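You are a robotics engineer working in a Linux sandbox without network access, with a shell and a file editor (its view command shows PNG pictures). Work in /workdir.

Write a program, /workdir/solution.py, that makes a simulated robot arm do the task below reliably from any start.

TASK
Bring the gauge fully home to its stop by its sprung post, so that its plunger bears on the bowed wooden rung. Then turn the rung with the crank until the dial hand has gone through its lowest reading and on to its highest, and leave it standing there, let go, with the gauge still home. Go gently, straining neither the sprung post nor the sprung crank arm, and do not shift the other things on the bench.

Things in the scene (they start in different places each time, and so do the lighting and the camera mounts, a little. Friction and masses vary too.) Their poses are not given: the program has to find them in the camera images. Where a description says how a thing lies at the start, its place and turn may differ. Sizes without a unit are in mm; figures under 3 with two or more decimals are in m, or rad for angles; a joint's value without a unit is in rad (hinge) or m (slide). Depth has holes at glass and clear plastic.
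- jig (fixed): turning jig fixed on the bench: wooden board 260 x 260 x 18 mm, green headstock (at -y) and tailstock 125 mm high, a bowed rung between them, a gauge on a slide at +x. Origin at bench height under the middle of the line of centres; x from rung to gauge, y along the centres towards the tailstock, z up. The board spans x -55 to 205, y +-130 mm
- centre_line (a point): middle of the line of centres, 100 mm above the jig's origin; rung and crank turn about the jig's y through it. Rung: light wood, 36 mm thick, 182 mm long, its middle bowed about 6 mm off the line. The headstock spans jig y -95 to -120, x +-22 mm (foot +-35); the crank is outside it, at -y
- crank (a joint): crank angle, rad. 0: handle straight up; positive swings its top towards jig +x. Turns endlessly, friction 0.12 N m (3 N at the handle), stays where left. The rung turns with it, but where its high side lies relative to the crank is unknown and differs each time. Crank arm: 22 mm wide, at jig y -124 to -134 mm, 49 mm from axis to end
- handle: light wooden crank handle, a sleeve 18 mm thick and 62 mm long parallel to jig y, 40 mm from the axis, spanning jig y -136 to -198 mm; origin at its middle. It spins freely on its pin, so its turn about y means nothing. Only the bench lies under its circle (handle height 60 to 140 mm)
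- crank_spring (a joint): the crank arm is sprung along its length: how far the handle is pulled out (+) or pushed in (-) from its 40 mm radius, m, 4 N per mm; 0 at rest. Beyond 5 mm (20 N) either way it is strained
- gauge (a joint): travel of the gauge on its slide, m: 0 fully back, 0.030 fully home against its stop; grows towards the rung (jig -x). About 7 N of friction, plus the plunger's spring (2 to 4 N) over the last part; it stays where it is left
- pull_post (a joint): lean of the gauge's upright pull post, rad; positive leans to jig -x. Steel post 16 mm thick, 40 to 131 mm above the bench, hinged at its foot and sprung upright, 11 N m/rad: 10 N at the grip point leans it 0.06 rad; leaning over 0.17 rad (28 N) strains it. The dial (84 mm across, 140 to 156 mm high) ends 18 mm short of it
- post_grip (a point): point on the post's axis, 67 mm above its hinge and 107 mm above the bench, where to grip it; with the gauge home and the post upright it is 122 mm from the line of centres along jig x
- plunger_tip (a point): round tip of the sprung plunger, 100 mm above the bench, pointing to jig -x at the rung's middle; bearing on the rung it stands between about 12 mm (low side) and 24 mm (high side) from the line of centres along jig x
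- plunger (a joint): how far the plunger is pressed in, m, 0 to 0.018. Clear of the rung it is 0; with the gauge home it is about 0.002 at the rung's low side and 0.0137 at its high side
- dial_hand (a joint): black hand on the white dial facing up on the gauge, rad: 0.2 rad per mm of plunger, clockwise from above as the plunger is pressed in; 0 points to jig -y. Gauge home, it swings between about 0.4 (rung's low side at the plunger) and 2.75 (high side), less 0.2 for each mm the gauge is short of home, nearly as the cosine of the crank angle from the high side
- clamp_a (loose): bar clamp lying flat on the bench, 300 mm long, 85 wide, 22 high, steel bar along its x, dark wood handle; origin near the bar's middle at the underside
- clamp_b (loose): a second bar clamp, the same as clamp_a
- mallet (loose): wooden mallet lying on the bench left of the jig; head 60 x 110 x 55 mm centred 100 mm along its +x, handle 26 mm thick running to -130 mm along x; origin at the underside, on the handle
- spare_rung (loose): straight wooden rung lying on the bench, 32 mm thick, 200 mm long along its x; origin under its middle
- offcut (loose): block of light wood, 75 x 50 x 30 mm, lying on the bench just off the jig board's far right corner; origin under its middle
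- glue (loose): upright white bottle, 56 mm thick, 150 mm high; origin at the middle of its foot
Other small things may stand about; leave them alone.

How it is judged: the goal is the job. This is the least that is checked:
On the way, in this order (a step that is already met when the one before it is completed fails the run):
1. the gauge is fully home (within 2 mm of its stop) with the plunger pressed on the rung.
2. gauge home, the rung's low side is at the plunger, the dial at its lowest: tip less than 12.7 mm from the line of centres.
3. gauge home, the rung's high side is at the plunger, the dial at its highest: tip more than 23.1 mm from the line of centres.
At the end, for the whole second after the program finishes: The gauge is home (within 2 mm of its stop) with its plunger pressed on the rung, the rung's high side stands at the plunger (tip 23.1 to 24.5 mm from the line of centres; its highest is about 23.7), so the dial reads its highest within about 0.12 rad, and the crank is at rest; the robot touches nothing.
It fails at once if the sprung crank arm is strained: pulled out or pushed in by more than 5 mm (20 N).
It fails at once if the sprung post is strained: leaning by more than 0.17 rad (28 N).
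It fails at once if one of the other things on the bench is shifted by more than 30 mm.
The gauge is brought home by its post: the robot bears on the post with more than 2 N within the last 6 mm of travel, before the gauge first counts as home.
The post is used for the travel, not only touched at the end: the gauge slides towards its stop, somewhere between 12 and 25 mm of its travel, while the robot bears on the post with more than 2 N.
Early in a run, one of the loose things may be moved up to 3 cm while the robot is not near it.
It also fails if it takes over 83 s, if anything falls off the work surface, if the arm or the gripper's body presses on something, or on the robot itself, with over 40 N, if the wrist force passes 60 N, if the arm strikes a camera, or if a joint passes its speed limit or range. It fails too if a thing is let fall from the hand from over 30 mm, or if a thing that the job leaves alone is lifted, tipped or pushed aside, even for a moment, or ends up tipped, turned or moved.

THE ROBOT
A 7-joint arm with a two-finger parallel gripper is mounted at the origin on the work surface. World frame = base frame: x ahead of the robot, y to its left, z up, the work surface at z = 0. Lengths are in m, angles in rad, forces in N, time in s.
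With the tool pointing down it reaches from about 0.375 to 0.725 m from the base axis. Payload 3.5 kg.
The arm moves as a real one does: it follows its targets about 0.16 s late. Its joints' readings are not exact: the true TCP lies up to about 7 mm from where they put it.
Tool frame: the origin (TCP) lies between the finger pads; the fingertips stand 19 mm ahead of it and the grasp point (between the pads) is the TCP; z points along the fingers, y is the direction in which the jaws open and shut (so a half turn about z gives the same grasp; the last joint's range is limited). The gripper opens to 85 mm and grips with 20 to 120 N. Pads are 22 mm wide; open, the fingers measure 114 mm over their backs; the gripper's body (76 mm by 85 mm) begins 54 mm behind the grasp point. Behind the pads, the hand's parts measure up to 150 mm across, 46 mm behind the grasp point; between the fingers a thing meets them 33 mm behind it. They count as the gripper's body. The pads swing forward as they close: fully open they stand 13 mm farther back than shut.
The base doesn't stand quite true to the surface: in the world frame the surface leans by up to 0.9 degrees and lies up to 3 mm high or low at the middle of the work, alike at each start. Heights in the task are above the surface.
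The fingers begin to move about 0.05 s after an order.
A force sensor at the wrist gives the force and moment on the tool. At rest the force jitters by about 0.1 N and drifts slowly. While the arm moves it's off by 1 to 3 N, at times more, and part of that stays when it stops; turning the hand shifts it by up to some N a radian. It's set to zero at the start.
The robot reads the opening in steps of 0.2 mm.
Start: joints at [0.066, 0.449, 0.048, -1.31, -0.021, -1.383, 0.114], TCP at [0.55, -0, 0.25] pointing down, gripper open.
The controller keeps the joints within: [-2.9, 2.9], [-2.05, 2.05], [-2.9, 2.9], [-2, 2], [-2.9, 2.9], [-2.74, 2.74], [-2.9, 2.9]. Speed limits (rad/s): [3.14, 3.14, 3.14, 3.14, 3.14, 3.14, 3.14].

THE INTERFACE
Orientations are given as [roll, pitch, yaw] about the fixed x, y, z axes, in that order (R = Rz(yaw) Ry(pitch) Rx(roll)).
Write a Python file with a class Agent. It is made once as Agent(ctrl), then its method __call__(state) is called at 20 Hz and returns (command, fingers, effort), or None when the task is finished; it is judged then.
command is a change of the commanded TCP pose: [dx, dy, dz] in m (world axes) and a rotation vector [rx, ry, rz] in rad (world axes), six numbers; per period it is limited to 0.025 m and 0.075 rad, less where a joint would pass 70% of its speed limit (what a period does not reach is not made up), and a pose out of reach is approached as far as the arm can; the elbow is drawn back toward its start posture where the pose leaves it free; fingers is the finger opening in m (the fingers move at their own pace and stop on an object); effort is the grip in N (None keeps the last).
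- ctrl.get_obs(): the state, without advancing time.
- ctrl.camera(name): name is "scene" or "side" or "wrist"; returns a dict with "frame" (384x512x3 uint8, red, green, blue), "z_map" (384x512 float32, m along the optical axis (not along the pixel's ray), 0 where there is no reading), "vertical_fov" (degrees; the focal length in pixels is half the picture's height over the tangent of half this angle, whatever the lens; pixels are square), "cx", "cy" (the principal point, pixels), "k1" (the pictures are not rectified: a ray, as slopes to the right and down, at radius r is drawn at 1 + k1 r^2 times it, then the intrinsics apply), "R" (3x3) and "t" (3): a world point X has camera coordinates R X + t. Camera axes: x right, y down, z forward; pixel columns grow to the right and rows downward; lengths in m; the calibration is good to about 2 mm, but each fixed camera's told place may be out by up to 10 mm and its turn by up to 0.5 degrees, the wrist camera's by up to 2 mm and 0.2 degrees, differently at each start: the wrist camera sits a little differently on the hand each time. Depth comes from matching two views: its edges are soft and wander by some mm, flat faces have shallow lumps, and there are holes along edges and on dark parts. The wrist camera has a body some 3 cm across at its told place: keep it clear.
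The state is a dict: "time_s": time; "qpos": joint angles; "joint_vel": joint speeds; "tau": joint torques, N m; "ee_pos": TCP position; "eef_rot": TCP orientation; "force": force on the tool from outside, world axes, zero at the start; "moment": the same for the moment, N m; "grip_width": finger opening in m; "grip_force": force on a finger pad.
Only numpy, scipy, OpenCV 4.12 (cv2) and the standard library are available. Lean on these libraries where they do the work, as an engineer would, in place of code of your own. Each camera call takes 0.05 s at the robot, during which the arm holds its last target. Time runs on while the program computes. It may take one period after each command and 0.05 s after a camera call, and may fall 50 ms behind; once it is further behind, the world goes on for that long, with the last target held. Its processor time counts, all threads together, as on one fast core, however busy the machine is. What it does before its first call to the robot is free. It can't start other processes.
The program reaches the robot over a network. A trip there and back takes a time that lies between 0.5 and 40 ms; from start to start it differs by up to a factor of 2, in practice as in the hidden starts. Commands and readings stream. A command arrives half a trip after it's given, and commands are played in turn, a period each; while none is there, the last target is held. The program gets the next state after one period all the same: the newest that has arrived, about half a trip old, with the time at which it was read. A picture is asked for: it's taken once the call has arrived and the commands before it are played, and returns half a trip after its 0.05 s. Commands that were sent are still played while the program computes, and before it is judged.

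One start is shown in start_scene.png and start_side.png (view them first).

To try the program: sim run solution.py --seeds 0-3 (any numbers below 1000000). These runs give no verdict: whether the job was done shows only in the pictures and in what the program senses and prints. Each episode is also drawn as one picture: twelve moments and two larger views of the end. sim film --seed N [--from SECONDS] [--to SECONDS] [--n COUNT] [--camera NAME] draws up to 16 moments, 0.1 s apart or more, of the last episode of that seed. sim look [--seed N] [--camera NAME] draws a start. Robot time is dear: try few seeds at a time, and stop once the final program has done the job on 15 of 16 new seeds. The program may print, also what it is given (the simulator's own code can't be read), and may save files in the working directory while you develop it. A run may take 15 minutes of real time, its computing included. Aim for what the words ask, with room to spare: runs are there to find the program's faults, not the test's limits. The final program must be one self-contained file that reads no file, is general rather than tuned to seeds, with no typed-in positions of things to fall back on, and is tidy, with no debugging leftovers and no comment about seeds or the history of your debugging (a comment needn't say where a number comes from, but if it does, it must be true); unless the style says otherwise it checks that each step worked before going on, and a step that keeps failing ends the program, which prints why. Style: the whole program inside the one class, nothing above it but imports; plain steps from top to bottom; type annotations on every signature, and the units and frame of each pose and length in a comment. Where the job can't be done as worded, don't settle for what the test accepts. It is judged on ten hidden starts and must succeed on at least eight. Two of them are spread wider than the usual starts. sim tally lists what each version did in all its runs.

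View /workdir/start_scene.png

View /workdir/start_side.png

```bash
cd /workdir; ls -la; sim --help; sim run --help; sim look --help; sim film --help; nproc; python3 -c "import matplotlib; print(matplotlib.__version__)"
```

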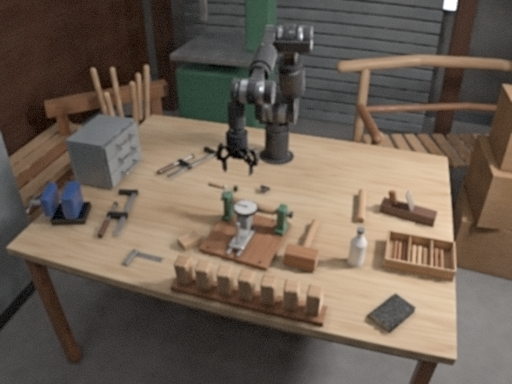

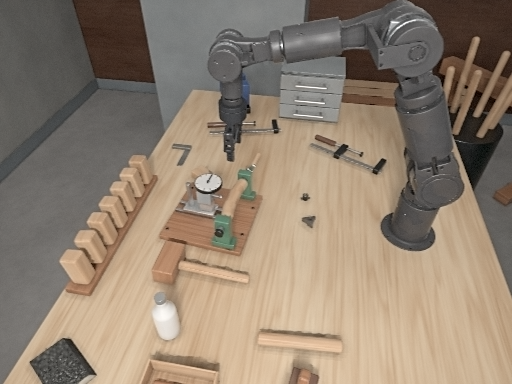

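```text
total 552
drwxr-xr-x  3 agent agent   4096 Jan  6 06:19 .
drwxr-xr-x 23 root  root    4096 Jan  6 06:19 ..
drwxr-xr-x  2 agent agent   4096 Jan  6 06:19 pics
-rw-r--r--  1 agent agent 281078 Jan  1  1970 start_scene.png
-rw-r--r--  1 agent agent 268691 Jan  1  1970 start_side.png
usage: sim [-h] {run,look,film,tally} ...

positional arguments:
  {run,look,film,tally}

options:
  -h, --help            show this help message and exit
usage: sim run [-h] [--seeds SEEDS] [--film] program

positional arguments:
  program

options:
  -h, --help     show this help message and exit
  --seeds SEEDS
  --film
usage: sim look [-h] [--seed SEED] [--camera CAMERA]

options:
  -h, --help       show this help message and exit
  --seed SEED
  --camera CAMERA
usage: sim film [-h] [--seed SEED] [--from START] [--to STOP] [--n N]
                [--camera CAMERA]

options:
  -h, --help       show this help message and exit
  --seed SEED
  --from START
  --to STOP
  --n N
  --camera CAMERA
4
Traceback (most recent call last):
  File "<string>", line 1, in <module>
    import matplotlib; print(matplotlib.__version__)
    ^^^^^^^^^^^^^^^^^
ModuleNotFoundError: No module named 'matplotlib'
```

```bash
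cd /workdir; mkdir -p data; cat > cap.py <<'E'
import numpy as np, pickle, time, os
class Agent:
    def __init__(s, ctrl):
        s.c=ctrl; s.n=0
    def __call__(s, st):
        d={k:s.c.camera(k) for k in ("scene","side","wrist")}
        d['st']=st
        i=len(os.listdir('/workdir/data'))
        pickle.dump(d,open(f'/workdir/data/start_{i}.pkl','wb'))
        print(st)
        for k in ("scene","side","wrist"):
            print(k,{a:b for a,b in d[k].items() if a not in('frame','z_map')})
        return None
E
sim run cap.py --seeds 0-5; ls -la data pics; sim tally
```

```text
seed 0: ran (1.47 s)
  peaks (forces smoothed over 0.04 s; joint_speed as a share of its limit): {'wrist_N': 0.01, 'joint_speed': 0.0}
  printed:
    {'time_s': 0.0, 'qpos': array([ 0.06515496,  0.44893241,  0.0505294 , -1.31236364, -0.02113509,
           -1.3836173 ,  0.1143389 ]), 'joint_vel': array([-7.59939491e-04, -7.35372805e-04, -7.00077331e-04, -9.54154616e-05,
           -1.04021478e-04,  1.38975513e-03,  3.66086045e-04]), 'tau': array([-5.38537329e-02, -4.02475566e+01, -2.02197756e+00,  1.40306540e+01,
           -1.54849263e+00, -1.06418416e-01,  1.92443016e-02]), 'ee_pos': array([5.49168235e-01, 4.94144606e-04, 2.49254575e-01]), 'eef_rot': array([-3.14074943e+00,  2.89053383e-03,  3.31264900e-04]), 'force': array([0., 0., 0.]), 'moment': array([-0.00301524, -0.00195037, -0.0045354 ]), 'grip_force': 0.0, 'grip_width': 0.08534}
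    scene {'vertical_fov': 45.267054560448216, 'cx': 248.88576973133007, 'cy': 192.18758682109527, 'k1': -0.1753874365433171, 'R': array([[-0.32297297,  0.94632625,  0.01245356],
           [ 0.52704219,  0.19077332, -0.82814979],
           [-0.78607569, -0.26090645, -0.56036848]]), 't': array([ 0.11591318, -0.15243447,  2.18859355])}
    side {'vertical_fov': 53.567634575136545, 'cx': 254.14111100939832, 'cy': 194.51854259852138, 'k1': -0.0016145222592199413, 'R': array([[-0.98701391, -0.1587053 ,  0.02482283],
           [-0.12349989,  0.65090929, -0.74904264],
           [ 0.10271962, -0.74238112, -0.66205661]]), 't': array([0.46829345, 0.1313696 , 1.17643655])}
    wrist {'vertical_fov': 60.04082174964472, 'cx': 249.25770337541564, 'cy': 194.54278703138561, 'k1': -0.07690332118847763, 'R': array([[ 8.08918458e-04, -9.99999430e-01, -6.97516887e-04],
           [-9.59944921e-01, -9.71952945e-04,  2.80187088e-01],
           [-2.80187606e-01,  4.42929286e-04, -9.59945159e-01]]), 't': array([-1.64434848e-04,  4.91111308e-01,  5.30391129e-01])}
seed 1: ran (1.46 s)
  peaks (forces smoothed over 0.04 s; joint_speed as a share of its limit): {'wrist_N': 0.01, 'joint_speed': 0.0}
  printed:
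    {'time_s': 0.0, 'qpos': array([ 0.06517615,  0.44895183,  0.05049985, -1.31238474, -0.02112911,
           -1.38356125,  0.11429701]), 'joint_vel': array([-6.44122527e-04, -4.41239182e-04,  8.10979915e-04,  5.89752022e-04,
           -4.60341479e-06,  7.88574662e-04,  5.92992589e-04]), 'tau': array([-5.15334444e-02, -4.02302914e+01, -2.01367757e+00,  1.40512063e+01,
           -1.53311305e+00, -9.97873886e-02,  1.89739758e-02]), 'ee_pos': array([5.49175134e-01, 4.94053322e-04, 2.49237272e-01]), 'eef_rot': array([-3.14075345e+00,  2.87499401e-03,  3.66972186e-04]), 'force': array([0., 0., 0.]), 'moment': array([ 0.00447558, -0.01023991,  0.00302958]), 'grip_force': 0.0, 'grip_width': 0.08534}
    scene {'vertical_fov': 45.267054560448216, 'cx': 248.88576973133007, 'cy': 192.18758682109527, 'k1': -0.1753874365433171, 'R': array([[-0.30786647,  0.95136588,  0.01100894],
           [ 0.52387575,  0.17916488, -0.83273894],
           [-0.79421183, -0.25060508, -0.55355638]]), 't': array([ 0.1083039 , -0.16963363,  2.16592415])}
    side {'vertical_fov': 53.567634575136545, 'cx': 254.14111100939832, 'cy': 194.51854259852138, 'k1': -0.0016145222592199413, 'R': array([[-0.9921139 , -0.12508523, -0.00798068],
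           [-0.07737144,  0.66127708, -0.74614093],
           [ 0.09860865, -0.73963931, -0.66574021]]), 't': array([0.47116832, 0.10531759, 1.19896449])}
    wrist {'vertical_fov': 60.04082174964472, 'cx': 249.25770337541564, 'cy': 194.54278703138561, 'k1': -0.07690332118847763, 'R': array([[ 8.08918458e-04, -9.99999430e-01, -6.97516887e-04],
           [-9.59944921e-01, -9.71952945e-04,  2.80187088e-01],
           [-2.80187606e-01,  4.42929286e-04, -9.59945159e-01]]), 't': array([-1.62179126e-04,  4.91111780e-01,  5.30390209e-01])}
seed 2: ran (1.46 s)
  peaks (forces smoothed over 0.04 s; joint_speed as a share of its limit): {'wrist_N': 0.01, 'joint_speed': 0.0}
  printed:
    {'time_s': 0.0, 'qpos': array([ 0.06520468,  0.44895255,  0.05051348, -1.31236562, -0.02115216,
           -1.38354425,  0.11431113]), 'joint_vel': array([ 0.00052579, -0.00012524,  0.00043049, -0.00067282, -0.00010237,
            0.00038445,  0.00034817]), 'tau': array([-5.41652028e-02, -4.02461389e+01, -2.03948171e+00,  1.40304657e+01,
           -1.54376266e+00, -1.05246655e-01,  5.69312319e-04]), 'ee_pos': array([5.49189159e-01, 5.10964507e-04, 2.49244435e-01]), 'eef_rot': array([-3.14076609e+00,  2.83763873e-03,  3.97530806e-04]), 'force': array([0., 0., 0.]), 'moment': array([ 0.00112716,  0.00588046, -0.00320272]), 'grip_force': 0.0, 'grip_width': 0.08534}
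    scene {'vertical_fov': 45.267054560448216, 'cx': 248.88576973133007, 'cy': 192.18758682109527, 'k1': -0.1753874365433171, 'R': array([[-0.31972169,  0.94739645, -0.01476497],
           [ 0.5327463 ,  0.16685792, -0.82966247],
           [-0.78355563, -0.27312707, -0.55807005]]), 't': array([ 0.13589047, -0.17583189,  2.19379142])}
    side {'vertical_fov': 53.567634575136545, 'cx': 254.14111100939832, 'cy': 194.51854259852138, 'k1': -0.0016145222592199413, 'R': array([[-0.98630268, -0.16482338,  0.00634602],
           [-0.11483949,  0.65856494, -0.74370969],
           [ 0.11840148, -0.73425164, -0.6684726 ]]), 't': array([0.48977028, 0.13116093, 1.20959722])}
    wrist {'vertical_fov': 60.04082174964472, 'cx': 249.25770337541564, 'cy': 194.54278703138561, 'k1': -0.07690332118847763, 'R': array([[ 8.08918458e-04, -9.99999430e-01, -6.97516887e-04],
           [-9.59944921e-01, -9.71952945e-04,  2.80187088e-01],
           [-2.80187606e-01,  4.42929286e-04, -9.59945159e-01]]), 't': array([-1.59905632e-04,  4.91112163e-01,  5.30389274e-01])}
seed 3: ran (1.46 s)
  peaks (forces smoothed over 0.04 s; joint_speed as a share of its limit): {'wrist_N': 0.01, 'joint_speed': 0.0}
  printed:
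    {'time_s': 0.0, 'qpos': array([ 0.06518412,  0.44894874,  0.05049232, -1.31236803, -0.02110059,
           -1.38357241,  0.11431781]), 'joint_vel': array([ 1.12368893e-04,  3.10759160e-05, -2.00446431e-04, -4.88410853e-04,
           -4.86087780e-04, -2.94507562e-04,  2.44885536e-04]), 'tau': array([-3.66365754e-02, -4.02387660e+01, -2.03046776e+00,  1.40146983e+01,
           -1.54421152e+00, -9.52255284e-02,  2.25772864e-02]), 'ee_pos': array([5.49176195e-01, 5.03207129e-04, 2.49243796e-01]), 'eef_rot': array([-3.14072819e+00,  2.86940911e-03,  3.41681978e-04]), 'force': array([0., 0., 0.]), 'moment': array([-0.00297869, -0.00414092, -0.00633218]), 'grip_force': 0.0, 'grip_width': 0.08534}
    scene {'vertical_fov': 45.267054560448216, 'cx': 248.88576973133007, 'cy': 192.18758682109527, 'k1': -0.1753874365433171, 'R': array([[-0.32172233,  0.94681292, -0.00632693],
           [ 0.53121936,  0.17496623, -0.82897094],
           [-0.7837734 , -0.27005945, -0.5592559 ]]), 't': array([ 0.1447249 , -0.17424065,  2.19131364])}
    side {'vertical_fov': 53.567634575136545, 'cx': 254.14111100939832, 'cy': 194.51854259852138, 'k1': -0.0016145222592199413, 'R': array([[-0.98844998, -0.15092966,  0.01367054],
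           [-0.1064172 ,  0.6270386 , -0.77168515],
           [ 0.10789822, -0.76422695, -0.6358578 ]]), 't': array([0.45561128, 0.14798881, 1.19584163])}
    wrist {'vertical_fov': 60.04082174964472, 'cx': 249.25770337541564, 'cy': 194.54278703138561, 'k1': -0.07690332118847763, 'R': array([[ 8.08918458e-04, -9.99999430e-01, -6.97516887e-04],
           [-9.59944921e-01, -9.71952945e-04,  2.80187088e-01],
           [-2.80187606e-01,  4.42929286e-04, -9.59945159e-01]]), 't': array([-1.63164147e-04,  4.91112180e-01,  5.30390691e-01])}
seed 4: ran (1.46 s)
  peaks (forces smoothed over 0.04 s; joint_speed as a share of its limit): {'wrist_N': 0.01, 'joint_speed': 0.0}
  printed:
    {'time_s': 0.0, 'qpos': array([ 0.06518115,  0.44895272,  0.0505075 , -1.31235104, -0.02112469,
           -1.38357386,  0.11427183]), 'joint_vel': array([-1.96921513e-04, -7.59069544e-04, -4.07752555e-04,  9.13745895e-05,
           -1.82327748e-04,  2.87413000e-05,  2.42832024e-04]), 'tau': array([-4.79693040e-02, -4.02601116e+01, -2.03677701e+00,  1.40336320e+01,
           -1.55206565e+00, -8.25174361e-02, -3.61316807e-03]), 'ee_pos': array([5.49184072e-01, 5.02579276e-04, 2.49248407e-01]), 'eef_rot': array([-3.14074355e+00,  2.85561391e-03,  4.02504800e-04]), 'force': array([0., 0., 0.]), 'moment': array([ 0.0117615 , -0.0084476 ,  0.01263051]), 'grip_force': 0.0, 'grip_width': 0.08534}
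    scene {'vertical_fov': 45.267054560448216, 'cx': 248.88576973133007, 'cy': 192.18758682109527, 'k1': -0.1753874365433171, 'R': array([[-0.31406331,  0.94938828, -0.0051117 ],
           [ 0.51865117,  0.16705822, -0.83850612],
           [-0.79521393, -0.2659952 , -0.5448682 ]]), 't': array([ 0.1044025 , -0.13669029,  2.20078618])}
    side {'vertical_fov': 53.567634575136545, 'cx': 254.14111100939832, 'cy': 194.51854259852138, 'k1': -0.0016145222592199413, 'R': array([[-0.99417672, -0.10688786,  0.01369818],
           [-0.08227994,  0.67084283, -0.73702097],
           [ 0.06958926, -0.73385617, -0.67573105]]), 't': array([0.44908376, 0.12179928, 1.2008954 ])}
    wrist {'vertical_fov': 60.04082174964472, 'cx': 249.25770337541564, 'cy': 194.54278703138561, 'k1': -0.07690332118847763, 'R': array([[ 8.08918458e-04, -9.99999430e-01, -6.97516887e-04],
           [-9.59944921e-01, -9.71952945e-04,  2.80187088e-01],
           [-2.80187606e-01,  4.42929286e-04, -9.59945159e-01]]), 't': array([-1.61938050e-04,  4.91111531e-01,  5.30390070e-01])}
seed 5: ran (1.46 s)
  peaks (forces smoothed over 0.04 s; joint_speed as a share of its limit): {'wrist_N': 0.01, 'joint_speed': 0.0}
  printed:
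    {'time_s': 0.0, 'qpos': array([ 0.06518572,  0.44893025,  0.05050199, -1.31240034, -0.02112066,
           -1.38360048,  0.11426541]), 'joint_vel': array([-0.0003564 , -0.00110942,  0.0001967 , -0.00010776, -0.00013698,
           -0.00081151, -0.00021637]), 'tau': array([-4.07680532e-02, -4.02643050e+01, -2.02095322e+00,  1.40067512e+01,
           -1.55518119e+00, -1.09534427e-01,  2.62899483e-02]), 'ee_pos': array([5.49157338e-01, 5.00976548e-04, 2.49242910e-01]), 'eef_rot': array([-3.14074899e+00,  2.90893250e-03,  4.08867353e-04]), 'force': array([0., 0., 0.]), 'moment': array([-0.00099398,  0.00266058,  0.00426493]), 'grip_force': 0.0, 'grip_width': 0.08534}
    scene {'vertical_fov': 45.267054560448216, 'cx': 248.88576973133007, 'cy': 192.18758682109527, 'k1': -0.1753874365433171, 'R': array([[-0.33832788,  0.94082346,  0.01963349],
           [ 0.51499649,  0.20257851, -0.8329109 ],
           [-0.78759943, -0.2716858 , -0.55305873]]), 't': array([ 0.15111923, -0.14627332,  2.18366207])}
    side {'vertical_fov': 53.567634575136545, 'cx': 254.14111100939832, 'cy': 194.51854259852138, 'k1': -0.0016145222592199413, 'R': array([[-0.99051334, -0.13657419, -0.01519284],
           [-0.07826413,  0.65155418, -0.75455409],
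           [ 0.11295158, -0.74620684, -0.65606196]]), 't': array([0.46768396, 0.1283601 , 1.19558386])}
    wrist {'vertical_fov': 60.04082174964472, 'cx': 249.25770337541564, 'cy': 194.54278703138561, 'k1': -0.07690332118847763, 'R': array([[ 8.08918458e-04, -9.99999430e-01, -6.97516887e-04],
           [-9.59944921e-01, -9.71952945e-04,  2.80187088e-01],
           [-2.80187606e-01,  4.42929286e-04, -9.59945159e-01]]), 't': array([-1.61381533e-04,  4.91112014e-01,  5.30389893e-01])}
6 run
data:
total 24224
drwxr-xr-x 2 agent agent    4096 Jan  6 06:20 .
drwxr-xr-x 4 agent agent    4096 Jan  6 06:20 ..
-rw-r--r-- 1 agent agent 4130551 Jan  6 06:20 start_0.pkl
-rw-r--r-- 1 agent agent 4130551 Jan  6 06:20 start_1.pkl
-rw-r--r-- 1 agent agent 4130551 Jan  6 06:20 start_2.pkl
-rw-r--r-- 1 agent agent 4130551 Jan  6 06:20 start_3.pkl
-rw-r--r-- 1 agent agent 4130551 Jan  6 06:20 start_4.pkl
-rw-r--r-- 1 agent agent 4130551 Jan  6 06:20 start_5.pkl

pics:
total 8
drwxr-xr-x 2 agent agent 4096 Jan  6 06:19 .
drwxr-xr-x 4 agent agent 4096 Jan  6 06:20 ..
version 1, cap.py: 6 runs, on seeds 0-5; peak wrist force 0 N, highest fall 0 mm, largest shift of a thing to be left alone 0 mm
The program as it stands hasn't run.
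```

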